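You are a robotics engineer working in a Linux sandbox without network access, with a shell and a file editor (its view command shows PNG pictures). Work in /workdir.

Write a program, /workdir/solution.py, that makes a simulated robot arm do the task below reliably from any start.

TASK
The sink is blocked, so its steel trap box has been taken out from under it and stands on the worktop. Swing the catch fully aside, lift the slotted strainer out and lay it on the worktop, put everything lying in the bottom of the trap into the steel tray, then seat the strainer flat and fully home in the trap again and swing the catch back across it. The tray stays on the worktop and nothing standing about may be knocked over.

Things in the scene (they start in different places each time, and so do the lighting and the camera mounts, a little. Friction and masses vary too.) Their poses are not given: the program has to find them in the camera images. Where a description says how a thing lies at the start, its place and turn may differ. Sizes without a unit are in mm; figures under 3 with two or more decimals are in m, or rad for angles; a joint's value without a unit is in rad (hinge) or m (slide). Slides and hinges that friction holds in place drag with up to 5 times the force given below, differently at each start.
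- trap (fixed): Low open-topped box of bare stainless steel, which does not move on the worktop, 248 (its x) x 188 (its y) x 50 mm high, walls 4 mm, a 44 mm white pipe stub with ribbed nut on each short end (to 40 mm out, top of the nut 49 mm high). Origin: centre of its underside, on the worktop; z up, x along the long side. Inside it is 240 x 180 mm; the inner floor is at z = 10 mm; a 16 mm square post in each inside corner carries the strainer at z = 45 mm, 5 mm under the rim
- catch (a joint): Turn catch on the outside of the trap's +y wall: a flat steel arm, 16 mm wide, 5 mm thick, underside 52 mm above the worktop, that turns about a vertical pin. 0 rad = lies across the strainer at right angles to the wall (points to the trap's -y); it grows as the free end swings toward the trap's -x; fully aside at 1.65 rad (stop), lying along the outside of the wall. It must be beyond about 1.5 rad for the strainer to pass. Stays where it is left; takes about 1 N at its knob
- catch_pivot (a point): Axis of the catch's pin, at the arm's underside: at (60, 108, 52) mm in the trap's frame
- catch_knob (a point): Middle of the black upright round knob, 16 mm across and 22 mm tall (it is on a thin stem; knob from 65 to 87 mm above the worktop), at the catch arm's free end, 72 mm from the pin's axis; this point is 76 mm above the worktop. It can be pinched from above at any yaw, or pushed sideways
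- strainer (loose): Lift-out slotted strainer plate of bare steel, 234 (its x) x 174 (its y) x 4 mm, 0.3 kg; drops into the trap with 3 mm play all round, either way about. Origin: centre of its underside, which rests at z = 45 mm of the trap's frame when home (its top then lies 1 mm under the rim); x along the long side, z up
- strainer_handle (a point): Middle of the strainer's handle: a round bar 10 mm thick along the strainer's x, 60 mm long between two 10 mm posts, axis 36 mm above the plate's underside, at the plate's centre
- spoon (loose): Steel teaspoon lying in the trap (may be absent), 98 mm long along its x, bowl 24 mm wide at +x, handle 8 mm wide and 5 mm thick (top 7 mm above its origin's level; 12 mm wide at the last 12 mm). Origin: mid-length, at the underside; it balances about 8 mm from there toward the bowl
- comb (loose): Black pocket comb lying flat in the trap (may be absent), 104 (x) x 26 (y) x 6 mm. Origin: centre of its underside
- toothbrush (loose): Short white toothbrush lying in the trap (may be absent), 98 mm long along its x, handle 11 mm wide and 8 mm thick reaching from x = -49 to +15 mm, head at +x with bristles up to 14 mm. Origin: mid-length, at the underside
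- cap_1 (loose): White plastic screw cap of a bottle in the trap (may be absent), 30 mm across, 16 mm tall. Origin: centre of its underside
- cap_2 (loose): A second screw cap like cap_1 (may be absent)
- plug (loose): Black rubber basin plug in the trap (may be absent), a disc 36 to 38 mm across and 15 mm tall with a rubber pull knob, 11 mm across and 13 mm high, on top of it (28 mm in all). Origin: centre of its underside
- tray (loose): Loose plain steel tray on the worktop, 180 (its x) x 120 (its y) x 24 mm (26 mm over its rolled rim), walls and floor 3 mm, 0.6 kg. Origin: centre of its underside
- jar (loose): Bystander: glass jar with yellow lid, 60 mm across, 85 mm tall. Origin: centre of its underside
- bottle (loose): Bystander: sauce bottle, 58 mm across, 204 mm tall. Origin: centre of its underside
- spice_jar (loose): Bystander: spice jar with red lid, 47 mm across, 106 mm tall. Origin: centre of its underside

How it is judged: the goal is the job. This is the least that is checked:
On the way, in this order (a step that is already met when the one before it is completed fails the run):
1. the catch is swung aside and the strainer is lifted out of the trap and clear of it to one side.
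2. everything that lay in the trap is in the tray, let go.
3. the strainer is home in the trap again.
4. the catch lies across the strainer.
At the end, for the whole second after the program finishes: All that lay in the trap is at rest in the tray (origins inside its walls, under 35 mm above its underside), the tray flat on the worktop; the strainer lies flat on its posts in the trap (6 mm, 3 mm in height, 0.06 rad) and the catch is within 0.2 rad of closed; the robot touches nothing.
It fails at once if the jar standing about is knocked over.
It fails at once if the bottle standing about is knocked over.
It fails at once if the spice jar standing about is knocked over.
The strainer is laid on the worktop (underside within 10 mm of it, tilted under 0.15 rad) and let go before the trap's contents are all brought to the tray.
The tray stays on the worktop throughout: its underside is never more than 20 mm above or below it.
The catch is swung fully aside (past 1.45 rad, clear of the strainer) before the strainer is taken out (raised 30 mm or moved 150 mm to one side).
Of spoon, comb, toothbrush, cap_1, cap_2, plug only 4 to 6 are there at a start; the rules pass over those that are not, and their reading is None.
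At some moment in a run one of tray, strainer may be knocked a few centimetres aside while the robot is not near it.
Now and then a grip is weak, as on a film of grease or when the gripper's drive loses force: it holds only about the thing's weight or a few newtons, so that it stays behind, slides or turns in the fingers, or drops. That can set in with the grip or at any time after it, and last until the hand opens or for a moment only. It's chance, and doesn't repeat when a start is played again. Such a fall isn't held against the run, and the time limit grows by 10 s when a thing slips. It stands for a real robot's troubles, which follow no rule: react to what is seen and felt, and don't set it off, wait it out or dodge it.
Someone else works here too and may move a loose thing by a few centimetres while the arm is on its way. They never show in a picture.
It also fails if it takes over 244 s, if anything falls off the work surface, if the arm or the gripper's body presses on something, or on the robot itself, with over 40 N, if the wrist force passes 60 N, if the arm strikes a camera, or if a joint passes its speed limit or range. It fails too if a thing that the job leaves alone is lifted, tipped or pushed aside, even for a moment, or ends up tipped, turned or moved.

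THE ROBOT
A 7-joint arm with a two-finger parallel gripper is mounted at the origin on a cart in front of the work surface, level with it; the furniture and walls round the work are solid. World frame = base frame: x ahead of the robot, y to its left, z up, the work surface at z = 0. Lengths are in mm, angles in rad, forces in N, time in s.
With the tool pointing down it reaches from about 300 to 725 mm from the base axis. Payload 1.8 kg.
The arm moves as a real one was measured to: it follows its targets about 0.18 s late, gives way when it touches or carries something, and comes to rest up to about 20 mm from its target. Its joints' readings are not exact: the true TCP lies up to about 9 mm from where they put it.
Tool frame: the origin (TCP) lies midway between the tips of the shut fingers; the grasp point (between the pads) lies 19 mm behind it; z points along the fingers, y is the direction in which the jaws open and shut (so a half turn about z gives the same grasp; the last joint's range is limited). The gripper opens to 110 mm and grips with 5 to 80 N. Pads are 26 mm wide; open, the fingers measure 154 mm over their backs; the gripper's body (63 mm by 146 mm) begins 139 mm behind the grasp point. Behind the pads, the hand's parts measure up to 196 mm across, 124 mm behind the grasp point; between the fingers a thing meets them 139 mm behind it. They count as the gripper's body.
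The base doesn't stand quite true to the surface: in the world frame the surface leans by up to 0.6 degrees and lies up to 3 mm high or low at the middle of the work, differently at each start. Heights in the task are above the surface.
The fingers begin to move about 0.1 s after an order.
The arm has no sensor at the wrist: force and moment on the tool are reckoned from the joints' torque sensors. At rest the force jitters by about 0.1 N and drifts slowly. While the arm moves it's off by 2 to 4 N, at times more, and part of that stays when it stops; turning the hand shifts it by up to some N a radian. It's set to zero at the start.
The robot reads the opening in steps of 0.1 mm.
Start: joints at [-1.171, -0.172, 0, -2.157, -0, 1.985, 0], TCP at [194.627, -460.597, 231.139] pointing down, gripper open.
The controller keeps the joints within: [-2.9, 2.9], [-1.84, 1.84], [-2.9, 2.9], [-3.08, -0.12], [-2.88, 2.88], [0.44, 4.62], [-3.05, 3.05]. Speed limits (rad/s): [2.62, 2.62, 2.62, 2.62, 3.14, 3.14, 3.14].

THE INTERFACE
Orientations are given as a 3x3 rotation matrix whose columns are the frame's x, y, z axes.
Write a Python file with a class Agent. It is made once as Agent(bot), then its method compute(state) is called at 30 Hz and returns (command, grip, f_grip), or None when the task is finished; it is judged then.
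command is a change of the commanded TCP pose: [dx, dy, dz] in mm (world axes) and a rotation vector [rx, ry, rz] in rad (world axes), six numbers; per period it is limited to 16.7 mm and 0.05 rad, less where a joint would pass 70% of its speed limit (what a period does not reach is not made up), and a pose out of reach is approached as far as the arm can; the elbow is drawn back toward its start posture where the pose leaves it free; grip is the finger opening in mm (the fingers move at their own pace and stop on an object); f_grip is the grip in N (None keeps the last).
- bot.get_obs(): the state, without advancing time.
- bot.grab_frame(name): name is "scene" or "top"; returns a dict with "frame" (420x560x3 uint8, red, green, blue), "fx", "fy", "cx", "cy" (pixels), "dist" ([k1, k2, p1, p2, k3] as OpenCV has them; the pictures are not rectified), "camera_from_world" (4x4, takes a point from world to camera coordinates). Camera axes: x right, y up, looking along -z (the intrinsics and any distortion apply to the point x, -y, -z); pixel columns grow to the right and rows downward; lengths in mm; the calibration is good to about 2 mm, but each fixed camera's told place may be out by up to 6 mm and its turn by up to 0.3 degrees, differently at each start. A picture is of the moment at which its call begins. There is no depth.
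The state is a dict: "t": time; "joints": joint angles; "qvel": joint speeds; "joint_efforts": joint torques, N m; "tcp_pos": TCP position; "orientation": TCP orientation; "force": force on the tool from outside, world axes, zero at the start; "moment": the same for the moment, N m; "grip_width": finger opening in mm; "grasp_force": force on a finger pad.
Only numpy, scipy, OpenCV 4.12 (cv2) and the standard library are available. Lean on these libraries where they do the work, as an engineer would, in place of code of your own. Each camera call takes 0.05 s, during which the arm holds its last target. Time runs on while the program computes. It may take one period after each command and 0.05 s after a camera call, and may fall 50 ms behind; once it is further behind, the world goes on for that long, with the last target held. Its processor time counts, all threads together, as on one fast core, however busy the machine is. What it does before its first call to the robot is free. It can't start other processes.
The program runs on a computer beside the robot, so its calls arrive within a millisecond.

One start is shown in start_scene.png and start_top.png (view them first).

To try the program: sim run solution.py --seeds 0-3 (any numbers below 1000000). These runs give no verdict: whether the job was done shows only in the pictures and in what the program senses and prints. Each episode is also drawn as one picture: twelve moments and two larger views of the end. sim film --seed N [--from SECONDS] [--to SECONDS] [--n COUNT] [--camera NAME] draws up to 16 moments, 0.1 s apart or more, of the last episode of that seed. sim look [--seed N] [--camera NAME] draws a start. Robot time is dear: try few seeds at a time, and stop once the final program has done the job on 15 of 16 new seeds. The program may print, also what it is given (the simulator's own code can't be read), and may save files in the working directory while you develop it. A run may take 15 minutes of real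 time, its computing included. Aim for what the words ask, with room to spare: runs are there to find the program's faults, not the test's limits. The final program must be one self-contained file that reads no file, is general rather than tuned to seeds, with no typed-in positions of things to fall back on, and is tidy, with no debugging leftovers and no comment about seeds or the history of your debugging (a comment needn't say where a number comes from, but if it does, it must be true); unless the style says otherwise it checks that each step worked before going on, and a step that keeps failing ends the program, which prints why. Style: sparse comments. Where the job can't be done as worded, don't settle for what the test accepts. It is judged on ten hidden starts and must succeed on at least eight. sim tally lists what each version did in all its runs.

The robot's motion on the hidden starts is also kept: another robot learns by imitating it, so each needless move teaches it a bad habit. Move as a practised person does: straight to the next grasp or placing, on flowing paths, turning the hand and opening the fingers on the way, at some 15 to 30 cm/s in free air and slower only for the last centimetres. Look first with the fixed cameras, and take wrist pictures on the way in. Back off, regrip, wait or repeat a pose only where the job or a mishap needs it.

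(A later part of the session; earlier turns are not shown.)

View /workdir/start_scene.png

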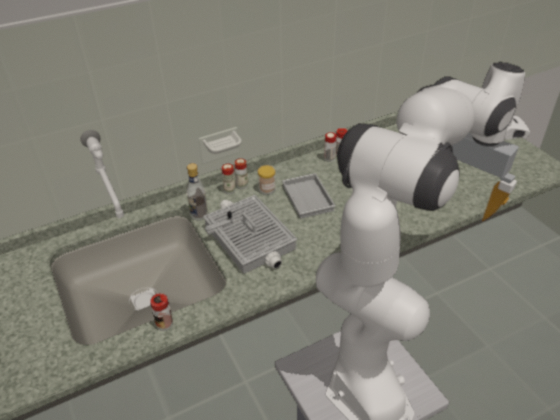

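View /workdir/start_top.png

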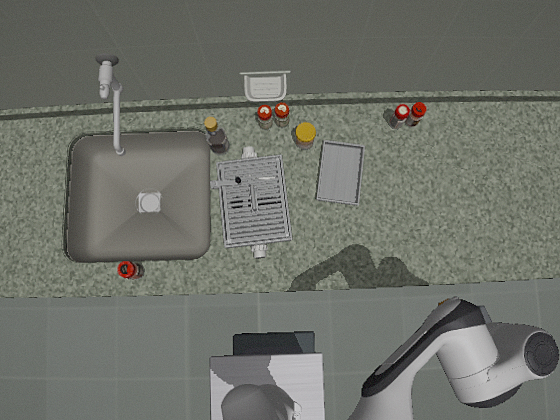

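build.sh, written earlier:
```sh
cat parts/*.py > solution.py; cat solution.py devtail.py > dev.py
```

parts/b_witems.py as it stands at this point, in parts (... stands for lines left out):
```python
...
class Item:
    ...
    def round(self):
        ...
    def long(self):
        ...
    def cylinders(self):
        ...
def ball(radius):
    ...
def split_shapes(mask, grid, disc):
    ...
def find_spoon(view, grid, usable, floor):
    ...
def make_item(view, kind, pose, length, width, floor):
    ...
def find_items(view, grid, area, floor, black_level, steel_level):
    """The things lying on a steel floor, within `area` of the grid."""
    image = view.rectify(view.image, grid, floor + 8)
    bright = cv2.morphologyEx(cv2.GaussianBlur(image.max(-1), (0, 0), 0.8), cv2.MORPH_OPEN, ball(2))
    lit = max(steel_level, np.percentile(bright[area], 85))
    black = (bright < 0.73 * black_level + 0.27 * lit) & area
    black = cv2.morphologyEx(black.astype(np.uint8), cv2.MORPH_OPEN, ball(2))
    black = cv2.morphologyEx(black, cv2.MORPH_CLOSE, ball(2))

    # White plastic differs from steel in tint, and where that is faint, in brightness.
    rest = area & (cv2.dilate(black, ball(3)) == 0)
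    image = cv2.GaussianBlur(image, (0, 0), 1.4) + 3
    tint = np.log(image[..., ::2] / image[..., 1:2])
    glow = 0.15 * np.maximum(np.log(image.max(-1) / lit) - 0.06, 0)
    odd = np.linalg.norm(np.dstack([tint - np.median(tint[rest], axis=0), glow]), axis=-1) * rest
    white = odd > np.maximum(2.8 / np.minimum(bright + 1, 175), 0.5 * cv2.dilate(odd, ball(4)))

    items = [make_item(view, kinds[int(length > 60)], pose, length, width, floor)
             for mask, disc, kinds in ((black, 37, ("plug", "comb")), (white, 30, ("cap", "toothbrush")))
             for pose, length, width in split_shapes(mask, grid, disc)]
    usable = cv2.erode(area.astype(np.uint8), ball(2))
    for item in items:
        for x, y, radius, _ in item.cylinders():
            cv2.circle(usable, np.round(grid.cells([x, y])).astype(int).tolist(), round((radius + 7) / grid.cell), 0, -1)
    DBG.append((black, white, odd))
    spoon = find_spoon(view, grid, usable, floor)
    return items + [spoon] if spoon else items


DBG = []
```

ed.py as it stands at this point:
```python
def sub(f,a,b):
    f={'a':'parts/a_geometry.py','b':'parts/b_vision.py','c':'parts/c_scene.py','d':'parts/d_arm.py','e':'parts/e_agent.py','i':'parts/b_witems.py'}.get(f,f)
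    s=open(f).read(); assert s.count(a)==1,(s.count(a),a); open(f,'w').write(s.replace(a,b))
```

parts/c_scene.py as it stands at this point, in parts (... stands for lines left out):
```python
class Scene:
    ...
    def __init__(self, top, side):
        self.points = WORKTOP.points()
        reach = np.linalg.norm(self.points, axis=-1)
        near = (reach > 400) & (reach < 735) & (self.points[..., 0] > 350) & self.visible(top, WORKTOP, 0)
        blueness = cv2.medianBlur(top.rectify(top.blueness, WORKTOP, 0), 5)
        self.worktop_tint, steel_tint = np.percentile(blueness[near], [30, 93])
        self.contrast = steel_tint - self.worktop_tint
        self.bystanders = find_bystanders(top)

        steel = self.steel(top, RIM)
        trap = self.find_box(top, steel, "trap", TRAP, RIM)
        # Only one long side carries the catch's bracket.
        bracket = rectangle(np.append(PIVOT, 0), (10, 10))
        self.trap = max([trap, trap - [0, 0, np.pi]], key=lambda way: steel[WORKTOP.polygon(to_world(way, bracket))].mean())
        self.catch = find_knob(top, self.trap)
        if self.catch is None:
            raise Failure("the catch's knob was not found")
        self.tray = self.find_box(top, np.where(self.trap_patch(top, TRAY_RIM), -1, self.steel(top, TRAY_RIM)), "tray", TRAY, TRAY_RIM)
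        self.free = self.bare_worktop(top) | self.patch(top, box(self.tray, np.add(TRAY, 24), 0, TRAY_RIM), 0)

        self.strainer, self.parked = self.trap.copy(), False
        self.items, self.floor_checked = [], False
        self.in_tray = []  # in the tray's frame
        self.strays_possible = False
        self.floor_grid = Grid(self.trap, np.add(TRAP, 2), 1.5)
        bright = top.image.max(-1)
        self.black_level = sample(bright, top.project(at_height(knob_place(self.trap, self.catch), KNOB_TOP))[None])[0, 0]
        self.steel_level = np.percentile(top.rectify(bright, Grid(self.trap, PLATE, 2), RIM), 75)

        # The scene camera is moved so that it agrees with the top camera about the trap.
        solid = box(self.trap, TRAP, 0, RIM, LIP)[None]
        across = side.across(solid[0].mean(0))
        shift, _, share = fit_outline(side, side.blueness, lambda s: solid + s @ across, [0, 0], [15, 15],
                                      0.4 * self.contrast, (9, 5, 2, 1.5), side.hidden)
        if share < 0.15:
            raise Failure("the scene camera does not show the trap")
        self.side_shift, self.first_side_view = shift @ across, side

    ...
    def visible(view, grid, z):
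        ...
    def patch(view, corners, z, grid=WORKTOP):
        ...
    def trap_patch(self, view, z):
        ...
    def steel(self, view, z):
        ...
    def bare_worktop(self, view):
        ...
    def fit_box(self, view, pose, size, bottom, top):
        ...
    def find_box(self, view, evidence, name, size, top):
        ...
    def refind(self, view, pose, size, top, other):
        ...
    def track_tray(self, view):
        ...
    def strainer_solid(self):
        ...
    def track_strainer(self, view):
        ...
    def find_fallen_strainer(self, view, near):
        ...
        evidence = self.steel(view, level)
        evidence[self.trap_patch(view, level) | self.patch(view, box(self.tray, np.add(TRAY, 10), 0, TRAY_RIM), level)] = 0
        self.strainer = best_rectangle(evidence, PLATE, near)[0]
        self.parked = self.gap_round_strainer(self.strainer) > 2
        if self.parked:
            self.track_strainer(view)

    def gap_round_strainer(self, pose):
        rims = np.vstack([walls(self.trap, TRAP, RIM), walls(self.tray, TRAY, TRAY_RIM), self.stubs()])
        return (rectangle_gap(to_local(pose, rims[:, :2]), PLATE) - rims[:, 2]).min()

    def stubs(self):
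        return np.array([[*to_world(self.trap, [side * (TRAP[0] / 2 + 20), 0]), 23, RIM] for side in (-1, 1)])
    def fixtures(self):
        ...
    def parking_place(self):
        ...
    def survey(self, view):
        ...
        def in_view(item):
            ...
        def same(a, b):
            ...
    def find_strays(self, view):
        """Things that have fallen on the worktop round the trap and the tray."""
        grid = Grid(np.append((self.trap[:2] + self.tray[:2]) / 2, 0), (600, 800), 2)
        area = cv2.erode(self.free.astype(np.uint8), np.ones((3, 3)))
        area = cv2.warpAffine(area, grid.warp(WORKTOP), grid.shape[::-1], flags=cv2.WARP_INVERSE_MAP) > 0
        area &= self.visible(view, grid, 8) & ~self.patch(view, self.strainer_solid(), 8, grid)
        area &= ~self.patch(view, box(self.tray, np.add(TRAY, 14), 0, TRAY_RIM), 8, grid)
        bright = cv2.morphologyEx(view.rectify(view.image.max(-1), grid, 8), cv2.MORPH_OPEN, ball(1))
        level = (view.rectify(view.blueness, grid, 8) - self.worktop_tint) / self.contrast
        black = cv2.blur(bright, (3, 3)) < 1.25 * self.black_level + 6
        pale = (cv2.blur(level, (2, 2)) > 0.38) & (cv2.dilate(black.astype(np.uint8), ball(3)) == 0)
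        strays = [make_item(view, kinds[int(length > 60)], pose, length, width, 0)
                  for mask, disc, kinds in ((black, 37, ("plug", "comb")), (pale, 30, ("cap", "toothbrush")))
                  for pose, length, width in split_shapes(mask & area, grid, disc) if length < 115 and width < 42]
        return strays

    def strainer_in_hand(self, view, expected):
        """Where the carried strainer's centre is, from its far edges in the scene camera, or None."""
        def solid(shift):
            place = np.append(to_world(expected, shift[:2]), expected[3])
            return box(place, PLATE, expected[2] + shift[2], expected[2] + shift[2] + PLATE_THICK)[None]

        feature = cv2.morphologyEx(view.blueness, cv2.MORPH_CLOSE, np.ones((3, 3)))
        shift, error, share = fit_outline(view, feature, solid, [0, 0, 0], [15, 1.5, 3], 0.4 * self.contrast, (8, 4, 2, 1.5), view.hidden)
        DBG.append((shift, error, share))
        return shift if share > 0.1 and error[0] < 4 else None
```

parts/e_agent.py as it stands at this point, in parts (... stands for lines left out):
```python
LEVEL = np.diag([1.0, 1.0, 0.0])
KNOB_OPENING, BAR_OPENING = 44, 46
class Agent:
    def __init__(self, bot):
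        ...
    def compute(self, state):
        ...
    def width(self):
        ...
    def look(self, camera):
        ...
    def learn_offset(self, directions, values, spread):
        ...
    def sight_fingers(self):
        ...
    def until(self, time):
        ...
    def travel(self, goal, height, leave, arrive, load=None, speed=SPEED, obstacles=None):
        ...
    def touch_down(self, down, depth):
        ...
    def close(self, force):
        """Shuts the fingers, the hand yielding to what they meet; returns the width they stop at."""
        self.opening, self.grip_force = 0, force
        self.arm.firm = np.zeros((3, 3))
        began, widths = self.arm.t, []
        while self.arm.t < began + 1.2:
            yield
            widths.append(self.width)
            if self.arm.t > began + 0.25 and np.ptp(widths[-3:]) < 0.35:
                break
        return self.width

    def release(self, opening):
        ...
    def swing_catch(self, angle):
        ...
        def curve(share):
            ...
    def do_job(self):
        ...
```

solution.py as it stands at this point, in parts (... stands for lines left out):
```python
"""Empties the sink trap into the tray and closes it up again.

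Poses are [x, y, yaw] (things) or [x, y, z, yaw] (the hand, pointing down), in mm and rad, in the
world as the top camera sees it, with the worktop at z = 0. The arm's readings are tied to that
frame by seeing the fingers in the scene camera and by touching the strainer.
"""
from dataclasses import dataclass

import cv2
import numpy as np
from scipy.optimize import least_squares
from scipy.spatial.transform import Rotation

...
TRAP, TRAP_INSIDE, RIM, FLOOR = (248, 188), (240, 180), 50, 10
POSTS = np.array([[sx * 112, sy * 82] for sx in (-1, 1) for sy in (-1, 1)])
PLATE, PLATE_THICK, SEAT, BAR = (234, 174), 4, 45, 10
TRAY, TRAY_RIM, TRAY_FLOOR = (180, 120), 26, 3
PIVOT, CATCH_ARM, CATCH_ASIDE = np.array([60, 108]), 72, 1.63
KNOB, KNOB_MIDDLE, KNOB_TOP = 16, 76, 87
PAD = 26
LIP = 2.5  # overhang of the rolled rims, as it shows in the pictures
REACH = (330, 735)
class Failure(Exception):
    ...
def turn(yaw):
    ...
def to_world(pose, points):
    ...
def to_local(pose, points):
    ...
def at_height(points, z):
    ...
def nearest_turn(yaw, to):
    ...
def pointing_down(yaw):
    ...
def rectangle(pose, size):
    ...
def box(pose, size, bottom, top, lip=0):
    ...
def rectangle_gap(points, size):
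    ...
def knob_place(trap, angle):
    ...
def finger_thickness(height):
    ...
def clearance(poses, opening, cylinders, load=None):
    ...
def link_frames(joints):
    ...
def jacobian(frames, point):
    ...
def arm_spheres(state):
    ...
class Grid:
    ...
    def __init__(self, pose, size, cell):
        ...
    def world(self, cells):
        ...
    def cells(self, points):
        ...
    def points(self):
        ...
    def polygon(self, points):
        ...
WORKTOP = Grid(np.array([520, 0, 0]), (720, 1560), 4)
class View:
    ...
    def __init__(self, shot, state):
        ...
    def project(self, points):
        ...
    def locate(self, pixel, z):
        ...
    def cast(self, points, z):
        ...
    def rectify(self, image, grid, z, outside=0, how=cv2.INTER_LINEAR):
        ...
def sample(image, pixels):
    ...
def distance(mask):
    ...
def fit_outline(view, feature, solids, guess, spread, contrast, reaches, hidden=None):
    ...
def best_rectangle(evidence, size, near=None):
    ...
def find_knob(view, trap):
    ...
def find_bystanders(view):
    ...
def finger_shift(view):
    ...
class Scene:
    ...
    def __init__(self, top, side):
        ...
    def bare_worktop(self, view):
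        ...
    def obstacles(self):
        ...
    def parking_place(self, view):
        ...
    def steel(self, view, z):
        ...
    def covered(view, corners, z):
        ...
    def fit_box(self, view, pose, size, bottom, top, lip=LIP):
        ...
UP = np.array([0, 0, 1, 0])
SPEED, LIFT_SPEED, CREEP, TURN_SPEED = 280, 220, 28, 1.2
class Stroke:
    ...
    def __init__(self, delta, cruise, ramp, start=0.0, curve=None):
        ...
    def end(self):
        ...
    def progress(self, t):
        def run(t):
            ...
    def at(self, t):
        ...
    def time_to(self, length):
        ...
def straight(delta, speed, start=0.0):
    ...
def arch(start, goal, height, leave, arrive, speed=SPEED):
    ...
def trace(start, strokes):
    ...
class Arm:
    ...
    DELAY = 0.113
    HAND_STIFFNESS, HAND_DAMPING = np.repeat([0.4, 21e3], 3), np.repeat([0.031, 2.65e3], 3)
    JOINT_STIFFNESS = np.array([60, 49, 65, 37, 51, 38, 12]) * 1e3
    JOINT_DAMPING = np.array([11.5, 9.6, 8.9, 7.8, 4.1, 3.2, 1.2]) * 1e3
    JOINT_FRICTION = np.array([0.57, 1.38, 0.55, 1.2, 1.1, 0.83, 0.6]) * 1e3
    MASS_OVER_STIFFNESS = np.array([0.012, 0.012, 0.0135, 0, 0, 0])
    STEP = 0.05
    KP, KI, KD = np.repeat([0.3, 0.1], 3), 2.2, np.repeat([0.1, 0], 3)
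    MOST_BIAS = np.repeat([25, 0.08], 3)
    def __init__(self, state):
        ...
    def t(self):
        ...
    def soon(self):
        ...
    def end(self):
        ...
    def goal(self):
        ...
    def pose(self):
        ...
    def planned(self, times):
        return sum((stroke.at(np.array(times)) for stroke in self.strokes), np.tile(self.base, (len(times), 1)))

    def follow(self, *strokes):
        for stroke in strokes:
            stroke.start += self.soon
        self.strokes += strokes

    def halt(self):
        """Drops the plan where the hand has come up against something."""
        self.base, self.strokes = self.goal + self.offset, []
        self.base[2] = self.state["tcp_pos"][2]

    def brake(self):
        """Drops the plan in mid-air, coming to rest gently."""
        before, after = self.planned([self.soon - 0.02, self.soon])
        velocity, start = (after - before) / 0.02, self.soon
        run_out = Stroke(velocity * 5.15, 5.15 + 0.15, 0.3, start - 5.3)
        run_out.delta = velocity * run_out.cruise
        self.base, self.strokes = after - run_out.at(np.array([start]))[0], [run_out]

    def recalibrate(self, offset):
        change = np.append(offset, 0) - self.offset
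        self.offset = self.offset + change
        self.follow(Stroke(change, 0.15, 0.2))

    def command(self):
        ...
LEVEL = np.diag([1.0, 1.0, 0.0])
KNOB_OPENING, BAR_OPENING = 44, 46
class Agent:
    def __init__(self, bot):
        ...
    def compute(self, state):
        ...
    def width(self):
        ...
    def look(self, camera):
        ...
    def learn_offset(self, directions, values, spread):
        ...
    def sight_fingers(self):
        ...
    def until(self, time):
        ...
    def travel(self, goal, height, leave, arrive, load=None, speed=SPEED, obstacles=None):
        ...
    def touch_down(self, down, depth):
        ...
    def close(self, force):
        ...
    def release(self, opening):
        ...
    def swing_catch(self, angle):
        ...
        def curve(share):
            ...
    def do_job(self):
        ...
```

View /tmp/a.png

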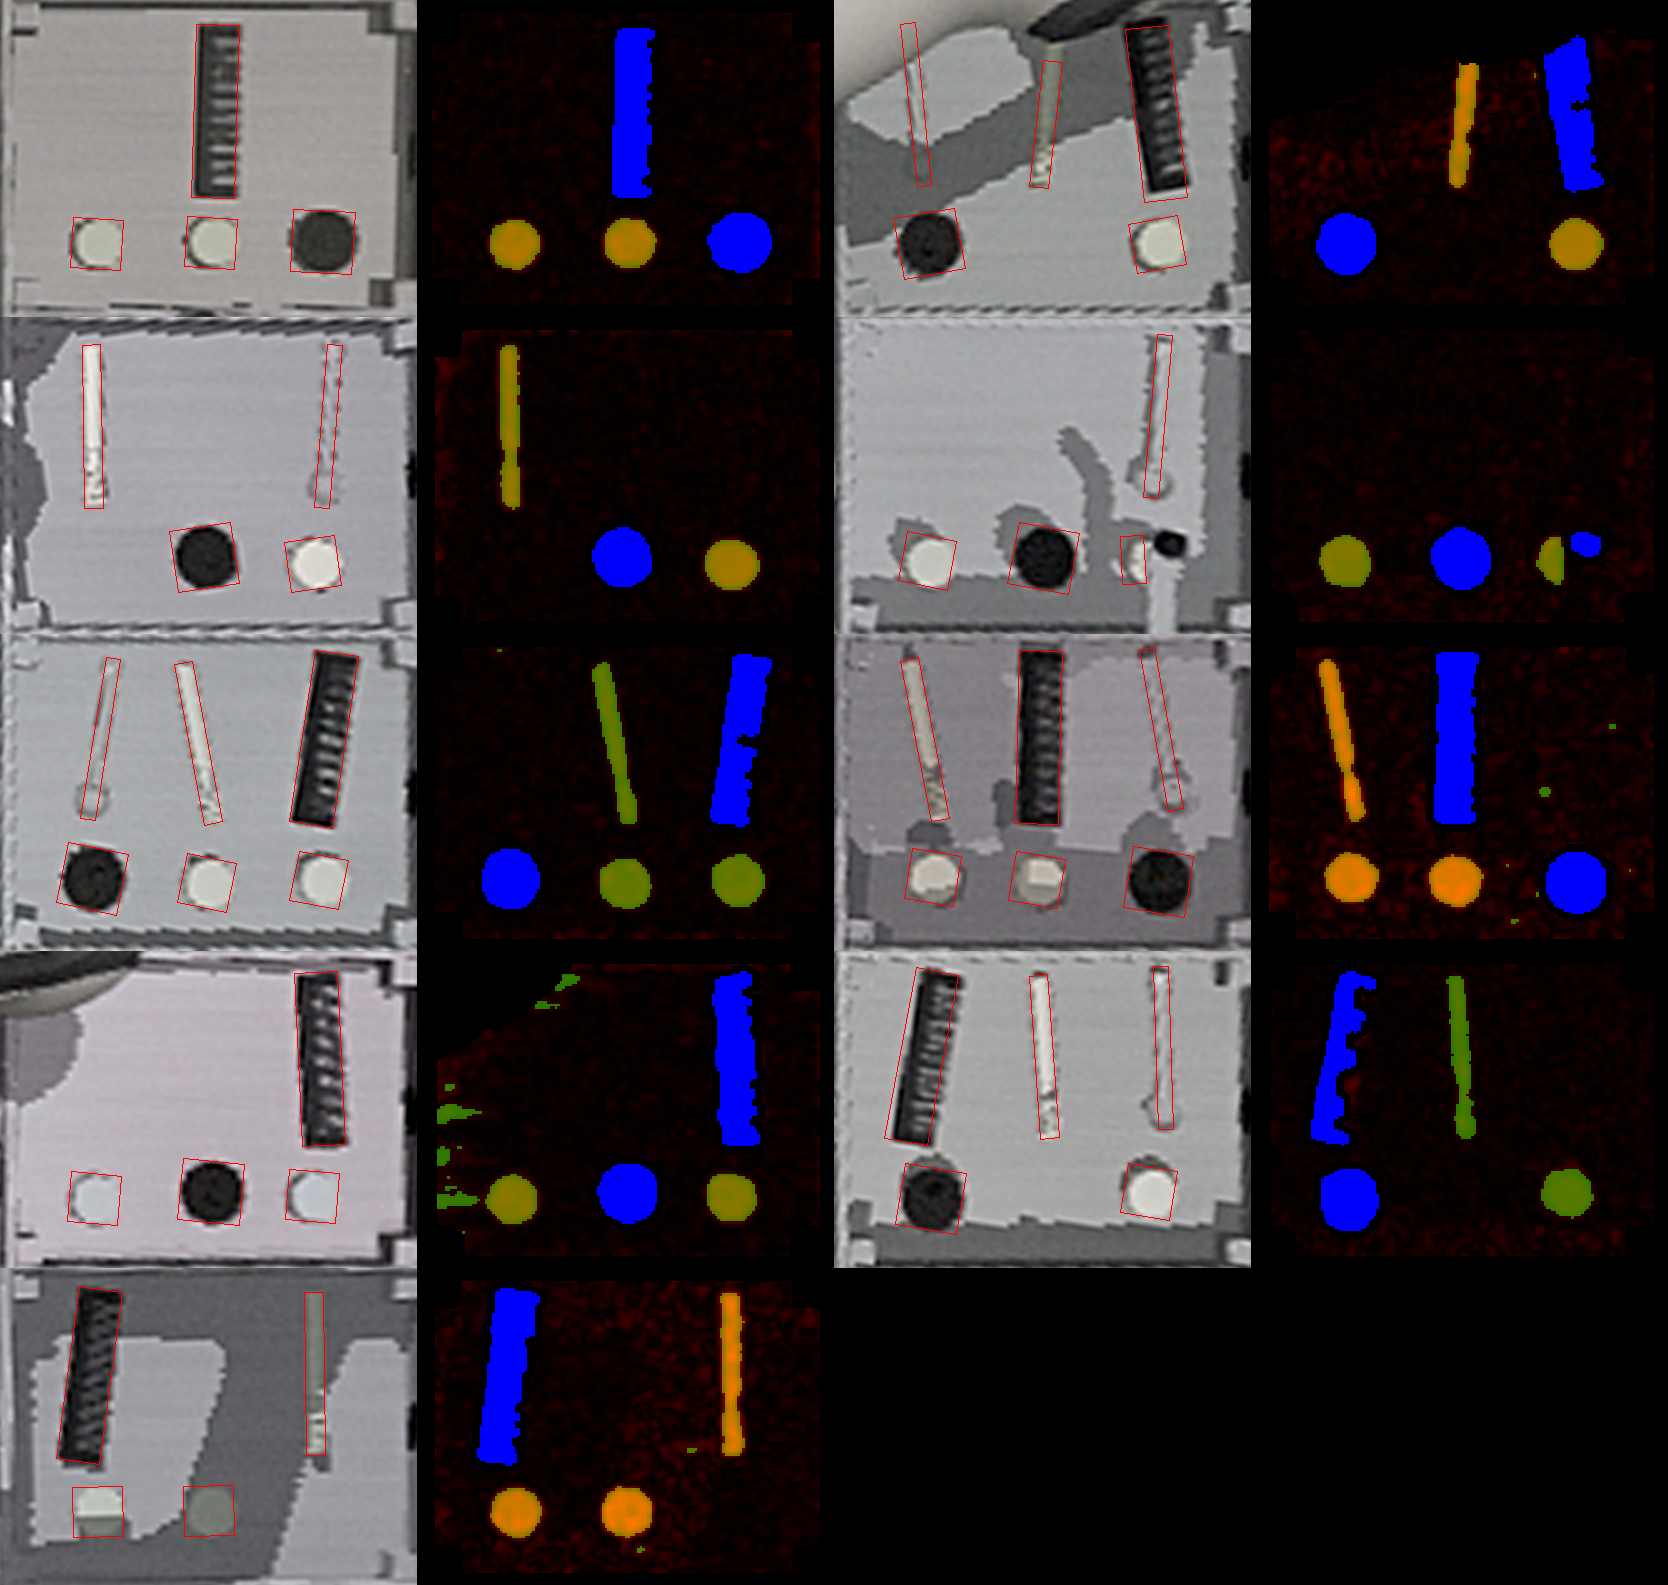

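```bash
cd /workdir; python3 - <<'E'
from ed import sub
sub('i','(0, 0), 0.8), cv2.MORPH_OPEN, ball(2))','(0, 0), 0.8), cv2.MORPH_OPEN, ball(3))')
s=open('parts/c_scene.py').read()
a=s.index('        bright = cv2.morphologyEx(view.rectify(view.image.max(-1), grid, 8)');b=s.index('    def strainer_in_hand')
s=s[:a]+'''        catch = np.array([*to_world(self.trap, PIVOT - [CATCH_ARM / 2, 0]), self.trap[2]])
        area &= ~self.patch(view, box(catch, (CATCH_ARM + 36, 44), RIM - 10, KNOB_TOP), 8, grid)
        bright = cv2.morphologyEx(view.rectify(view.image.max(-1), grid, 8), cv2.MORPH_OPEN, ball(2))
        level = (view.rectify(view.blueness, grid, 8) - self.worktop_tint) / self.contrast
        black = (cv2.blur(bright, (3, 3)) < 1.25 * self.black_level + 8) & (cv2.blur(level, (5, 5)) > 0.27)
        black = cv2.morphologyEx(black.astype(np.uint8), cv2.MORPH_CLOSE, ball(3))
        pale = (cv2.blur(level, (3, 3)) > 0.33) & (cv2.dilate(black, ball(3)) == 0)
        return [make_item(view, kinds[int(length > 60)], pose, length, width, 0)
                for mask, disc, kinds in ((black > 0, 37, ("plug", "comb")), (pale, 30, ("cap", "toothbrush")))
                for pose, length, width in split_shapes(mask & area, grid, disc)
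                if 24 < length < 115 and (7 if length > 60 else 14) < width < 42]

'''+s[b:]
open('parts/c_scene.py','w').write(s)
sub('d','''        self.base, self.strokes = self.goal + self.offset, []
        self.base[2] = self.state["tcp_pos"][2]
''','''        self.base, self.strokes = self.planned([self.t])[0], []
        self.base[2] = self.state["tcp_pos"][2]
''')
sub('d','''        run_out = Stroke(velocity * 5.15, 5.15 + 0.15, 0.3, start - 5.3)
        run_out.delta = velocity * run_out.cruise
        self.base, self.strokes = after - run_out.at(np.array([start]))[0], [run_out]
''','''        run_out = Stroke(velocity, 1, 0.3, start - 1)
        self.base, self.strokes = after - run_out.at(np.array([start]))[0], [run_out]
''')
sub('d','''        velocity, start = (after - before) / 0.02, self.soon
        run_out = Stroke(velocity, 1, 0.3, start - 1)
        self.base, self.strokes = after - run_out.at(np.array([start]))[0], [run_out]
''','''        run_out = Stroke((after - before) / 0.02, 1, 0.3, self.soon - 1)
        self.base, self.strokes = after - run_out.at(np.array([self.soon]))[0], [run_out]
''')
sub('d','''        self.strokes += strokes
''','''        self.strokes += strokes

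    def nudge(self, change, duration=0.35):
        self.follow(Stroke(change, duration / 2, duration / 2))
''')
sub('d','self.follow(Stroke(change, 0.15, 0.2))','self.nudge(change)')
E
cat > parts/cc_plans.py <<'E'
@dataclass
class Grasp:
    item: Item
    pose: np.ndarray
    opening: float
    room: float


def cylinders_of(items):
    return np.vstack([np.zeros((0, 4))] + [item.cylinders() for item in items])


def nearby(cylinders, place, reach):
    return cylinders[np.linalg.norm(cylinders[:, :2] - place[:2], axis=1) < reach]


def plan_grasp(scene, item, hand):
    """The grasp with room enough for the fingers that needs least turning."""
    if item.long:
        centre = 5 if item.kind == "spoon" else 0
        options = [(centre + shift, 0) for shift in (0, -10, -20, -30) + (() if centre else (10, 20, 30))]
    else:
        options = [(0, change) for change in (np.arange(0, np.pi, np.pi / 16) if item.round else [0])]
    places = to_world(item.pose, [[along, 0] for along, _ in options])
    yaws = [reachable_yaw(item.pose[2] + change, hand[3], item.pose) for _, change in options]
    poses = np.column_stack([at_height(places, item.floor + grip_height(item)), yaws])
    cost = 1.2 * np.abs(poses[:, 3] - hand[3]) + 0.12 * np.abs([along - options[0][0] for along, _ in options])
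    low = nearby(np.vstack([scene.fixtures(), cylinders_of([i for i in scene.items if i is not item])]), item.pose, 110)
    best = -np.inf, None
    for play in (9, 7, 5):
        opening = item.width + 2 * play
        room = np.minimum(clearance(poses, opening, low).min(1, initial=50),
                          clearance(poses, opening, scene.bystanders).min(1, initial=50) - 8)
        score = 2 * np.minimum(room, play) + np.minimum(room, 0) + play - cost
        if score.max() > best[0]:
            best = score.max(), Grasp(item, poses[score.argmax()], opening, room[score.argmax()])
    return best[1]


def grip_height(item):
    """Flat things are taken with the fingertips on the floor."""
    return 0 if item.long else 4


def plan_placing(scene, grasp, opening):
    """Where the item is to lie and the hand to be, in the tray's frame.

    Long things lie side by side along the tray, the others in a row across its nearer end.
    """
    item, tray = grasp.item, scene.tray
    end = scene.round_end
    if item.long:
        spots = [(-24 * end, y, abs(y) * (0.1 if item.kind == "comb" else -0.1)) for y in (0, -31, 31, -35, 35)]
        turns = [0]
    else:
        spots = [(x * end, y, abs(y) * (0.1 if item.kind == "plug" else -0.1)) for x in (50, 56) for y in (0, -35, 35)]
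        turns = np.arange(0, np.pi, np.pi / 8)
    along = to_local(np.append(grasp.pose[:2], grasp.pose[3]), item.pose[:2])[0]
    rim, others = walls(np.zeros(3), TRAY, TRAY_RIM), cylinders_of(scene.in_tray)
    lying, hands, costs = [], [], []
    for x, y, cost in spots:
        for change in turns:
            yaw = reachable_yaw(tray[2] + change, grasp.pose[3], tray) - tray[2]
            lying.append(replace(item, pose=np.array([x, y, yaw + item.pose[2] - grasp.pose[3]]), floor=TRAY_FLOOR))
            hands.append([x - along * np.cos(yaw), y - along * np.sin(yaw), TRAY_FLOOR + grip_height(item) + 1.5, yaw])
            body = lying[-1].cylinders()
            apart = np.linalg.norm(body[:, None, :2] - others[:, :2], axis=-1) - body[:, 2:3] - others[:, 2]
            costs.append(cost + 2.5 * abs(yaw + tray[2] - grasp.pose[3]) - 2 * apart.min(initial=3))
    hands = np.array(hands)
    bystanders = np.column_stack([to_local(tray, scene.bystanders[:, :2]), scene.bystanders[:, 2:]])
    room = np.min([clearance(hands, opening, rim).min(1), clearance(hands, opening, others).min(1, initial=50) + 3,
                   clearance(hands, opening, bystanders).min(1, initial=50) - 12], axis=0)
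    best = np.argmax(np.minimum(room, 7) - costs)
    return lying[best], hands[best]


E
cat > parts/e_agent.py <<'E'
LEVEL = np.diag([1.0, 1.0, 0.0])
KNOB_OPENING, BAR_OPENING = 44, 46
KNOB_FORCE, BAR_FORCE, ITEM_FORCE = 8, 50, 20
PLATE_TOP = SEAT + PLATE_THICK


class Agent:
    def __init__(self, bot):
        self.bot = bot
        self.arm = Arm(bot.get_obs())
        self.scene = None
        self.opening, self.grip_force = 110, ITEM_FORCE
        self.holding = None  # the finger opening under which the thing held counts as lost
        self.offset_information = np.diag(1 / np.array([10.0, 10.0, 3.0]) ** 2)
        self.offset_evidence = self.offset_information @ [0, 0, 0]
        self.sighted = self.touched = False
        # Away from the trap the arm's and the camera's measures drift apart; the parked strainer shows how.
        self.stretch, self.slope, self.laid_at = 1 + 0j, np.zeros(2), None
        self.job = self.do_job()

    def compute(self, state):
        self.arm.state = state
        try:
            next(self.job)
        except StopIteration:
            return None
        except Failure as failure:
            print("Stopped:", failure)
            return None
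        return self.arm.command(), self.opening, self.grip_force

    # The job

    def do_job(self):
        self.scene = Scene(self.look("top"), self.look("scene"))
        self.park = self.scene.parking_place()
        yield from self.persist("open the catch", self.open_catch)
        yield from self.persist("lay the strainer on the worktop", self.take_strainer_out)
        while True:
            yield from self.empty_trap()
            if (yield from self.persist("seat the strainer", self.put_strainer_back, tries=6)):
                break
        yield from self.persist("close the catch", self.close_catch)

    def persist(self, purpose, step, tries=4):
        for _ in range(tries):
            try:
                return (yield from step())
            except Mishap as mishap:
                reason = mishap
                print(f"{self.arm.t:.1f} s, while trying to {purpose}: {mishap}")
                self.holding = None
        raise Failure(f"could not {purpose}: {reason}")

    # The catch

    def open_catch(self):
        reached = yield from self.swing_catch(CATCH_ASIDE)
        if reached < 1.55:
            yield from self.find_catch()
            raise Mishap("the catch stopped short")

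    def close_catch(self):
        yield from self.swing_catch(-0.03)
        yield from self.find_catch()
        if abs(self.scene.catch) > 0.14:
            raise Mishap(f"the catch stands at {self.scene.catch:.2f} rad")

    def find_catch(self):
        """Lifts the hand off the knob and sees where it stands."""
        self.opening = KNOB_OPENING
        yield from self.rise(KNOB_TOP + 55)
        angle = find_knob(self.look("scene"), self.scene.trap)
        if angle is None:
            yield from self.stand_aside(self.scene.trap)
            angle = find_knob(self.look("top"), self.scene.trap)
        if angle is None:
            raise Failure("the catch's knob cannot be seen")
        self.scene.catch = angle

    def swing_catch(self, angle):
        """Pinches the knob and leads it round; returns the angle to which the hand took it."""
        scene, arm = self.scene, self.arm
        begin, grip_z = scene.catch, KNOB_MIDDLE - 12
        arc = knob_place(scene.trap, np.linspace(begin, angle, 12))
        yaws = reachable_yaw(scene.trap[2], arm.goal[3], arc[0]) + np.array([0, -0.4, 0.4, -0.8, 0.8, -1.2, 1.2])
        yaw = max(yaws, key=lambda yaw: clearance([[*p, grip_z, yaw] for p in arc], KNOB_OPENING, scene.bystanders).min(initial=18))
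        self.opening = KNOB_OPENING
        _, across, down = self.travel([*arc[0], grip_z, yaw], 112, 98, KNOB_TOP + (8 if self.sighted else 20))
        if not self.sighted:
            yield from self.until(across.end - 0.3)
            if not self.sight_fingers(1.5):
                arm.brake()
                yield from self.rise(KNOB_TOP + 45)
                self.sight_fingers(1.5)
                raise Mishap("the fingers did not show on the way to the knob")
        try:
            if (yield from self.lower(down)):
                raise Mishap("the fingers came down on the catch")
            if not KNOB - 4.5 < (yield from self.close(KNOB_FORCE)) < KNOB + 3:
                raise Mishap("the knob was missed")

            def curve(share):
                return np.pad(knob_place(scene.trap, begin + share * (angle - begin)) - arc[0], ((0, 0), (0, 2)))

            swing = Stroke(np.append(arc[-1] - arc[0], [0, 0]), abs(angle - begin) * CATCH_ARM / 110, 0.4, curve=curve)
            arm.follow(swing)
            self.holding, jaw = KNOB / 2, pointing_down(yaw)[:, 1]
            while arm.t < swing.end:
                lever = (arm.pose[:2] - to_world(scene.trap, PIVOT)) / CATCH_ARM
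                arm.firm = np.eye(3) - np.outer(jaw, jaw) * min((jaw[:2] @ lever) ** 2, 1)
                yield from self.tick()
        except Mishap:
            yield from self.release(KNOB_OPENING)
            yield from self.find_catch()
            raise
        scene.catch = np.arctan2(*(PIVOT - to_local(scene.trap, arm.pose[:2])))
        print('knob', self.width, to_local(scene.trap, arm.pose[:2]), scene.catch, arm.offset)
        yield from self.release(KNOB_OPENING)
        return scene.catch

    # The strainer

    def grip_strainer(self):
        """Feels for the plate with the fingertips and grips the handle just above it.

        Returns the plate's underside as a pose in the hand's frame, and whether the plate is level.
        """
        scene, arm = self.scene, self.arm
        pose = scene.strainer.copy()
        beyond = rectangle_gap(to_local(scene.trap, pose[:2]), TRAP)
        on_trap, level = beyond < -5, scene.parked or beyond < -5
        highest, lowest = (PLATE_THICK + 8, -6) if scene.parked else (PLATE_TOP + 9, PLATE_TOP - 12)
        if not level:
            highest, lowest = PLATE_TOP + 20, -4
            pose[:2] += scene.lean(pose)
        aim = self.aimed([*pose[:2], highest, reachable_yaw(pose[2], arm.goal[3], pose)])
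        opening = BAR_OPENING if level else BAR_OPENING + 10
        up, across, down = self.travel(aim, max(highest + 45, min(arm.goal[2] + 45, 106)), arm.goal[2] + 33, highest + 38, opening=opening)
        yield from self.until(up.start + up.time_to(25))
        self.opening = opening
        if not self.touched:
            yield from self.until(across.end - 0.1)
            self.sight_fingers(0.8)
        elif scene.parked and across.cruise > 0.5:
            yield from self.until(across.start + 0.2)
            scene.track_strainer(self.look("top"))
            moved = self.aimed([*scene.strainer[:2], highest, nearest_turn(scene.strainer[2], aim[3])])
            arm.nudge(moved - aim, 0.6)
            pose, aim = scene.strainer, moved
        if not (yield from self.lower(down, highest - lowest)):
            raise Mishap("the strainer was not under the fingers")
        if arm.pose[2] > aim[2] + 8:
            raise Mishap("the fingers came down on the strainer's handle")
        print('touch', arm.pose, aim)
        if not self.touched:
            self.learn_offset(np.eye(3)[2:], [arm.state["tcp_pos"][2] - PLATE_TOP], 0.3)
            self.touched = True
        plate = arm.pose[2] - PLATE_THICK
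        arm.nudge(UP * (plate + PLATE_THICK + 1.5 - arm.goal[2]), 0.3)
        yield from self.until(arm.end - 0.2)
        self.opening = 0
        view = self.look("top")
        if not 2 < (yield from self.close(BAR_FORCE)) < BAR + 4:
            raise Mishap("the strainer's handle was missed")
        self.holding = 1.2
        along = to_local(np.append(arm.pose[:2], arm.pose[3]), aim[:2])[0]
        print('bar', self.width, along, arm.offset)
        return np.array([along, plate - arm.pose[2]]), level, view

    def hand_for(self, plate, underside, held):
        """The hand's pose that brings the strainer to a pose and height."""
        yaw = reachable_yaw(plate[2], self.arm.goal[3], plate)
        return np.array([*(plate[:2] - turn(yaw) @ [held[0], 0]), underside - held[1], yaw])

    def lose_strainer(self):
        """Lets go after a mishap and finds out how the strainer lies."""
        scene, arm = self.scene, self.arm
        near = scene.strainer if self.holding is None else arm.pose[[0, 1, 3]]
        stayed = self.holding is not None and np.linalg.norm(near[:2] - scene.strainer[:2]) < 8
        yield from self.release(BAR_OPENING)
        if not stayed:
            yield from self.stand_aside(near)
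            view = self.look("top")
            scene.find_fallen_strainer(view, near)
            scene.track_tray(view)
            print('fallen', near, scene.strainer, scene.parked)

    def take_strainer_out(self):
        scene, arm = self.scene, self.arm
        if scene.parked:
            yield from self.stand_aside(scene.trap)
            return
        try:
            held, level, view = yield from self.grip_strainer()
            if scene.track_tray(view):
                self.park = scene.parking_place()
            yield from self.lay_strainer(held, level)
        except Mishap:
            yield from self.lose_strainer()
            raise

    def lay_strainer(self, held, level):
        scene, arm = self.scene, self.arm
        hang = 0 if level else 45
        for _ in range(3):
            goal = self.hand_for(self.park, 9 + hang, held)
            _, across, down = self.travel(goal, RIM + 32 + hang, RIM + 20 + hang, TRAY_RIM + 14 + hang, load=PLATE, speed=250)
            yield from self.until(down.start - 0.25)
            if scene.track_tray(self.look("top")) and scene.gap_round_strainer(self.park) < 18:
                self.park = scene.parking_place()
                arm.nudge(self.hand_for(self.park, 9 + hang, held) - goal, 0.9)
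                down.start = max(down.start, arm.soon + 0.6)
            if not level:
                yield from self.until(down.start)
                self.grip_force = 10
            yield from self.lower(down, 19 + hang, firmly=not level)
            underside = arm.pose[2] + held[1]
            print('laid', underside)
            if underside < 9:
                scene.strainer = np.append(to_world(arm.pose, [held[0], 0]), arm.pose[3])
                scene.parked = True
                if level:
                    self.laid_at = scene.strainer.copy()
                    away = scene.strainer[:2] - scene.trap[:2]
                    self.slope = underside * away / (away @ away + 100 ** 2)
                yield from self.release(BAR_OPENING, wait=False)
                return
            self.grip_force = BAR_FORCE
            yield from self.stand_aside(self.park, load=PLATE)
            scene.track_tray(self.look("top"))
            self.park = scene.parking_place()
        raise Mishap("the strainer will not lie flat")

    def put_strainer_back(self):
        """Returns False if, at the last look, something is still to be fetched."""
        scene, arm = self.scene, self.arm
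        if not scene.parked and rectangle_gap(to_local(scene.trap, scene.strainer[:2]), TRAP) > -5:
            yield from self.take_strainer_out()
            yield from self.stand_aside(scene.strainer)
            self.watch_worktop(self.look("top"))
        try:
            held, _, view = yield from self.grip_strainer()
            if scene.parked:
                scene.survey(view)
                if any(item.whole for item in scene.items):
                    yield from self.release(BAR_OPENING)
                    return False
            yield from self.seat_strainer(held)
        except Mishap:
            yield from self.lose_strainer()
            raise
        scene.strainer, scene.parked = scene.trap.copy(), False
        return True

    def seat_strainer(self, held):
        scene, arm = self.scene, self.arm
        goal = self.hand_for(scene.trap, RIM + 7, held)
        _, across, down = self.travel(goal, RIM + 50, max(RIM + 15, arm.goal[2] + 12) if not scene.parked else TRAY_RIM + 20, RIM + 40, load=PLATE, speed=250)
        yield from self.until(max(across.end - 0.25, down.start))
        view = self.look("scene")
        hand = np.append(view.state["tcp_pos"] - arm.offset[:3], arm.pose[3])
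        shift = scene.strainer_in_hand(view, np.array([*to_world(hand, [held[0], 0]), hand[2] + held[1], hand[3]]))
        print('inhand', DBG[-1], hand)
        if shift is not None and abs(shift[0]) > 5:
            arm.nudge(np.append(turn(goal[3]) @ [-shift[0], 0], [0, 0]), 0.5)
        yield from self.lower(down, 20)

        def proud():
            return arm.pose[2] + held[1] - SEAT

        print('seat', proud(), to_local(scene.trap, arm.pose[:2]))
        if proud() > 2.8:
            yield from self.feel_for_seat(proud)
        sure = abs(proud()) < 2.8
        yield from self.release(BAR_OPENING)
        if not sure:
            yield from self.until(arm.t + 0.2)
            settle = Stroke(np.zeros(4), 0.05, 0.05)
            arm.follow(settle)
            yield from self.lower(settle, max(arm.pose[2] - PLATE_TOP, 0) + 8)
            if abs(arm.pose[2] - PLATE_TOP) > 2:
                raise Mishap("the strainer is not home")

    def feel_for_seat(self, proud):
        """Slides the strainer in a widening circle, pressing lightly, until it drops in."""
        arm = self.arm
        first = proud()

        def curve(share):
            radius, angle = 9 * np.sqrt(np.clip(share, 0, 1)), 15 * np.sqrt(np.clip(share, 0, 1))
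            return np.column_stack([radius * np.cos(angle), radius * np.sin(angle), 0 * share, 0 * share])

        spiral = Stroke(curve(np.ones(1))[0], 3.2, 0.4, curve=curve)
        arm.nudge(UP * -8, 0.3)
        arm.follow(spiral)
        while arm.t < spiral.end and proud() > max(1.8, first - 3.8):
            yield from self.tick()
        arm.halt(everywhere=True)
        print('felt', first, proud(), to_local(self.scene.trap, arm.pose[:2]))

    # The trap's contents

    def empty_trap(self):
        scene = self.scene
        self.missing = None
        scene.survey(self.look("top"))
        for _ in range(8):
            if not (yield from self.persist("bring a thing to the tray", self.fetch_next, tries=5)):
                return
        raise Failure("things keep turning up outside the tray")

    def fetch_next(self):
        """Brings one thing to the tray; returns False if none is left."""
        scene, arm = self.scene, self.arm
        print('items', arm.t, [(i.kind, round(i.length), round(i.width), i.whole, to_local(scene.trap, i.pose[:2]).round()) for i in scene.items], [np.round(d, 2) for d in DBG[-1:] if len(d) == 2], scene.floor_checked)
        if not any(item.whole for item in scene.items) and (scene.items or not scene.floor_checked):
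            yield from self.search(scene.items[0].pose if scene.items else scene.trap)
        grasps = [plan_grasp(scene, item, arm.goal) for item in scene.items if item.whole]
        if not grasps:
            return False
        grasp = max(grasps, key=lambda g: min(g.room, 5) + 2 * (g.item.kind == "plug") - abs(g.pose[3] - arm.goal[3]))
        item = grasp.item
        print('grasp', item.kind, grasp.pose, grasp.opening, round(grasp.room, 1))
        scene.items.remove(item)
        try:
            yield from self.pick(grasp)
            yield from self.place(grasp)
        except Mishap:
            dropped, place = self.holding is not None, arm.pose
            yield from self.release(min(self.width + 12, grasp.opening) if self.width > 3 else grasp.opening)
            scene.strays_possible |= dropped
            scene.floor_checked = False
            yield from self.search(place)
            raise
        scene.survey(self.look("top"))
        return True

    def search(self, place):
        scene = self.scene
        yield from self.stand_aside(place)
        view = self.look("top")
        self.watch_worktop(view)
        scene.survey(view)

    def pick(self, grasp):
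        arm, item = self.arm, grasp.item
        creep = 6 if item.long else 3
        goal = self.aimed(grasp.pose + UP * creep)
        up, _, down = self.travel(goal, RIM + 25, max(arm.goal[2], 0) + 42 if arm.goal[2] < 20 else RIM + 12, RIM + 10, opening=grasp.opening)
        yield from self.until(up.start + up.time_to(28))
        self.opening = grasp.opening
        yield from self.lower(down, creep + (6 if item.long else 0))
        print('  down', arm.pose - goal + UP * creep)
        if arm.pose[2] > goal[2] + (-1 if item.long else 2):
            raise Mishap(f"the fingers came down on something by the {item.kind}")
        self.opening, self.grip_force = 0, ITEM_FORCE
        view = self.look("top")
        width = yield from self.close(ITEM_FORCE)
        print('  width', width, arm.state['grasp_force'])
        if width < 1.5:
            raise Mishap(f"the {item.kind} was missed")
        self.holding = 1.2
        self.lift_view = view

    def place(self, grasp):
        scene, arm, item = self.scene, self.arm, grasp.item
        opening = self.width + 12
        self.watch_worktop(self.lift_view)
        for attempt in range(3):
            lying, hand = plan_placing(scene, grasp, opening)

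            def target():
                yaw = nearest_turn(hand[3] + scene.tray[2], planned_yaw)
                return self.aimed([*to_world(scene.tray, hand[:2]), hand[2] + 6, yaw])

            planned_yaw = hand[3] + scene.tray[2]
            goal = target()
            _, across, down = self.travel(goal, RIM + 25, RIM + 12, TRAY_RIM + 12, load=(item.length, item.width))
            yield from self.until(across.start + 0.3)
            if scene.track_tray(self.look("top")):
                arm.nudge(target() - goal, 0.6)
                goal = target()
            yield from self.lower(down, 6)
            short = arm.pose[2] - goal[2] + 6
            print('  placed', hand, short)
            if short < 15:
                scene.in_tray.append(lying)
                yield from self.release(opening, wait=False)
                return
            yield from self.stand_aside(scene.tray, load=(item.length, item.width))
            self.watch_worktop(self.look("top"))
        raise Mishap(f"the {item.kind} would not go into the tray")

    # Seeing

    def look(self, camera):
        state = self.bot.get_obs()
        view = View(self.bot.grab_frame(camera), state)
        if camera == "scene" and self.scene:
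            view.eye = view.eye - self.scene.side_shift
        self.arm.state = self.bot.get_obs()
        return view

    def watch_worktop(self, view):
        """Follows the tray and the parked strainer, either of which may get knocked."""
        scene = self.scene
        if scene.track_tray(view):
            print('tray moved', scene.tray)
        if scene.track_strainer(view) and self.laid_at is not None:
            by_arm, by_camera = (complex(*(pose[:2] - scene.trap[:2])) for pose in (self.laid_at, scene.strainer))
            print('stretch', self.laid_at, scene.strainer)
            if abs(by_arm - by_camera) < 5 + 0.02 * abs(by_camera):
                self.stretch = by_arm / by_camera
            self.laid_at = None

    def aimed(self, pose):
        """The pose to ask of the arm so that it comes to a place seen by the top camera."""
        away = np.subtract(pose[:2], self.scene.trap[:2])
        place = complex(*away) * self.stretch
        return np.array([*(self.scene.trap[:2] + [place.real, place.imag]), pose[2] + self.slope @ away, pose[3]])

    def learn_offset(self, directions, values, spread):
        self.offset_information += directions.T @ directions / spread ** 2
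        self.offset_evidence += directions.T @ values / spread ** 2
        self.arm.recalibrate(np.linalg.solve(self.offset_information, self.offset_evidence))

    def sight_fingers(self, spread):
        seen = finger_shift(self.look("scene"), self.scene.first_side_view)
        self.arm.state = self.bot.get_obs()
        if seen:
            self.learn_offset(seen[0], -seen[1], spread)
            self.sighted = True
        return bool(seen)

    # Moving

    @property
    def width(self):
        return self.arm.state["grip_width"]

    def tick(self):
        """Lets one period pass, minding the load and the way."""
        arm = self.arm
        yield
        if self.holding is not None and self.width < self.holding:
            arm.brake()
            raise Mishap("it slipped out of the fingers")
        if np.linalg.norm(arm.planned([arm.t])[0, :3] - arm.state["tcp_pos"]) > 24:
            arm.halt(everywhere=True)
            raise Mishap("the hand was held up")

    def until(self, time):
        while self.arm.t < time:
            yield from self.tick()

    def travel(self, goal, height, leave, arrive, load=None, opening=None, speed=SPEED):
        """Sets off on the lowest arch that passes everything; returns its three strokes."""
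        arm, scene = self.arm, self.scene
        start, goal = arm.goal, np.array(goal, float)
        opening = opening or (self.width if load else self.opening)
        obstacles = np.vstack([scene.bystanders, scene.fixtures()])
        wanted = np.where(np.arange(len(obstacles)) < len(scene.bystanders), 22, 9)
        wanted = np.minimum(wanted, clearance([start, goal], opening, obstacles, load).min(0) - 2)
        best = -np.inf, None
        for rise, steep in [(0, 0), (0, 12), (20, 0), (20, 25), (40, 0), (40, 45), (65, 30), (65, 70), (100, 100), (150, 150)]:
            strokes = arch(start, goal, height + rise, leave + steep, arrive + steep, speed)
            spare = (clearance(trace(start, strokes), opening, obstacles, load) - wanted).min()
            if spare > best[0] + 1:
                best = spare, strokes
            if spare >= 0:
                break
        arm.state = self.bot.get_obs()
        arm.firm = np.eye(3)
        arm.follow(*best[1])
        return best[1]

    def rise(self, height):
        arm = self.arm
        arm.firm = np.eye(3)
        arm.follow(straight(UP * max(height - arm.goal[2], 0), LIFT_SPEED))
        yield from self.until(arm.end)

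    def stand_aside(self, place, load=None):
        """Moves the arm out of the top camera's view of a place."""
        arm = self.arm
        bearing = np.arctan2(place[1], place[0])
        bearing += 0.6 if place[1] < min(self.scene.trap[1] - 170, -230) else -0.68
        spot = 540 * np.array([np.cos(bearing), np.sin(bearing)])
        yaw = np.clip(arm.goal[3], bearing - 2.5, bearing + 2.5)
        height = max(arm.goal[2], 125)
        self.travel([*spot, height, yaw], height, min(arm.goal[2] + 60, 110), 0, load)
        yield from self.until(arm.end - 0.15)

    def lower(self, down, further=0, firmly=False):
        """Sees a descent through and carries it on slowly; returns whether something stopped it."""
        arm = self.arm
        if further:
            arm.follow(Stroke(-UP * further, further / CREEP, 0.25, max(down.end - 0.3 - arm.soon, 0)))
        yield from self.until(down.start + 0.15)
        forces, heights = [], []
        while arm.t < arm.end - 0.1:
            forces.append(arm.state["force"][2])
            heights.append(arm.state["tcp_pos"][2])
            behind = heights[-1] - arm.planned([arm.t])[0, 2]
            pressed = forces[-1] - np.percentile(forces, 40)
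            stalled = len(heights) > 3 and heights[-4] - heights[-1] < 0.45 and behind > 1.2
            if pressed > (16 if firmly else 8) or (stalled and pressed > 2.5 and not firmly):
                arm.halt()
                arm.firm = LEVEL
                return True
            yield from self.tick()
        return False

    def close(self, force):
        """Shuts the fingers, the hand yielding to what they meet; returns the width they stop at."""
        arm = self.arm
        self.opening, self.grip_force = 0, force
        arm.firm = np.zeros((3, 3))
        began, widths = arm.t, [self.width]
        while arm.t < began + 1.2:
            yield
            widths.append(self.width)
            if widths[0] - self.width > 3 and np.ptp(widths[-3:]) < 0.5:
                break
        return self.width

    def release(self, opening, wait=True):
        self.opening, self.holding = opening, None
        yield
        if wait:
            yield from self.until(self.arm.t + 0.07)
E
python3 - <<'E'
from ed import sub
sub('a','import dataclass','import dataclass, replace')
sub('d','''    def halt(self):
        """Drops the plan where the hand has come up against something."""
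        self.base, self.strokes = self.planned([self.t])[0], []
        self.base[2] = self.state["tcp_pos"][2]
''','''    def halt(self, everywhere=False):
        """Drops the plan where the hand has come up against something, below it or anywhere."""
        self.base, self.strokes = self.planned([self.t])[0], []
        axes = slice(0 if everywhere else 2, 3)
        self.base[axes] = self.state["tcp_pos"][axes]
''')
sub('c','''        self.strays_possible = False
''','''        self.round_end = np.sign(to_local(self.tray, self.trap[:2])[0]) or 1
        self.strays_possible = False
''')
sub('c','''    def gap_round_strainer(''','''    def lean(self, pose):
        """How far the handle is carried sideways if the strainer leans on the trap's rim."""
        local = to_local(self.trap, pose[:2])
        away = turn(self.trap[2]) @ (local - np.clip(local, -np.divide(TRAP, 2) + 6, np.divide(TRAP, 2) - 6))
        beyond = np.linalg.norm(away)
        half = np.abs(away @ turn(pose[2])) @ PLATE / 2 / beyond
        return 36 * RIM / (beyond + half) * away / beyond if beyond < half else np.zeros(2)

    def gap_round_strainer(''')
E
sh build.sh; sim run dev.py --seeds 0 2>&1 | sed 's/array//g'
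```

```text
seed 0: ran (50.91 s, 0.23 s of it while the program computed)
  peaks (forces smoothed over 0.04 s; joint_speed as a share of its limit): {'wrist_N': 11.27, 'joint_speed': 0.61}; upsets: ['tray knocked at 44.0 s']
  printed:
    knob 13.818 [-16.78 107.59] 1.5654036133389884 [ 3.75 -6.61  0.68  0.  ]
    touch [ 543.76 -117.65   54.48   -0.2 ] [ 543.14 -119.61   58.     -0.2 ]
    bar 6.063000000000001 -1.7431179127455512 [-0.22 -4.03  6.03  0.  ]
    laid -0.7325585216847497
    items 10.35 [('plug', 37, 37, True, ([-69.,  52.])), ('comb', 104, 26, True, ([ 70., -32.])), ('cap', 30, 30, True, ([67., 53.])), ('cap', 30, 30, True, ([-1., 54.])), ('toothbrush', 98, 11, True, ([ -6., -29.])), ('spoon', 98, 9, True, ([-65., -32.]))] [([0.98, 1.96], dtype=float32)] True
    grasp plug [485.29 -55.14  14.    -1.77] 47 4.7
      down [-3.28 -1.84 -0.51  0.01]
      width 32.994 19.99896079301834
    stretch [ 486.9  -539.52   -0.2 ] [ 490.93 -537.72   -0.21]
      placed [50.    0.    8.5  -3.53] -0.9348578724155949
    items 15.6 [('comb', 104, 26, True, ([ 70., -32.])), ('toothbrush', 98, 11, True, ([ -6., -29.])), ('spoon', 98, 9, True, ([-65., -32.])), ('cap', 30, 30, True, ([67., 53.])), ('cap', 30, 30, True, ([-1., 54.]))] [([0.99, 1.33], dtype=float32)] True
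    grasp cap [552.89 -66.3   14.    -1.57] 48 12.0
      down [-2.72 -1.1  -0.42  0.01]
      width 26.649 19.99337563494919
      placed [ 50.   -35.     8.5   -4.71] -1.239864991236649
    items 19.9167 [('comb', 104, 26, True, ([ 70., -32.])), ('toothbrush', 98, 11, True, ([ -6., -29.])), ('spoon', 98, 9, True, ([-65., -32.])), ('plug', 43, 21, False, ([64., -1.])), ('cap', 30, 30, True, ([67., 53.]))] [([0.44, 0.58], dtype=float32)] True
    grasp toothbrush [ 531.38 -147.04   10.     -1.96] 29 19.4
      down [-1.83 -1.07 -0.7   0.  ]
      width 8.742 20.098767040053644
      placed [-24.     0.     4.5   -3.14] -0.583354134912426
    items 24.4 [('comb', 104, 26, True, ([ 70., -32.])), ('spoon', 98, 9, True, ([-65., -32.])), ('cap', 30, 30, True, ([67., 52.]))] [([0.98, 1.84], dtype=float32)] True
    grasp cap [619.43 -81.45  14.     0.98] 48 5.6
      down [-2.09 -0.2   0.09 -0.01]
      width 26.649 19.99581341391945
      placed [50.   35.    8.5  -1.57] 4.210952872726178
    items 29.0167 [('spoon', 98, 9, True, ([-65., -32.])), ('comb', 104, 26, True, ([ 69., -32.]))] [([0.98, 1.92], dtype=float32)] True
    grasp comb [ 606.4  -134.77   10.      1.52] 40 6.9
      down [-1.02 -0.32 -0.26 -0.  ]
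      width 21.996000000000002 19.97660957618791
      placed [-54.    31.     4.5   -3.14] -0.6940257662644775
    items 34.0667 [('spoon', 98, 9, True, ([-65., -32.]))] [([0.98, 1.92], dtype=float32)] True
    grasp spoon [ 473.61 -133.25   10.     -1.61] 27 12.7
      down [-2.48 -1.17 -2.09  0.01]
      width 3.5250000000000004 20.48710734816268
      placed [-19.   -31.     4.5   -3.14] -0.7003150273739962
    items 39.05 [] [] True
    touch [ 486.82 -539.63    2.61   -0.21] [ 486.93 -539.46   11.31   -0.21]
    bar 2.8200000000000003 -0.7588738641907788 [-0.22 -4.03  6.03  0.  ]
    inhand (([-1.41,  1.25, -2.04]), ([3.36, 1.12, 2.49]), np.float64(0.1267605633802817)) [ 542.   -129.85   97.97   -0.2 ]
    seat -0.07715075691382367 [ 0.1  -1.03]
    knob 13.536000000000001 [60.67 36.74] -0.00934364468542802 [-0.22 -4.03  6.03  0.  ]
    log 191857
seed 0 drawn, picture: /workdir/pics/film_35_0.png
1 run
```

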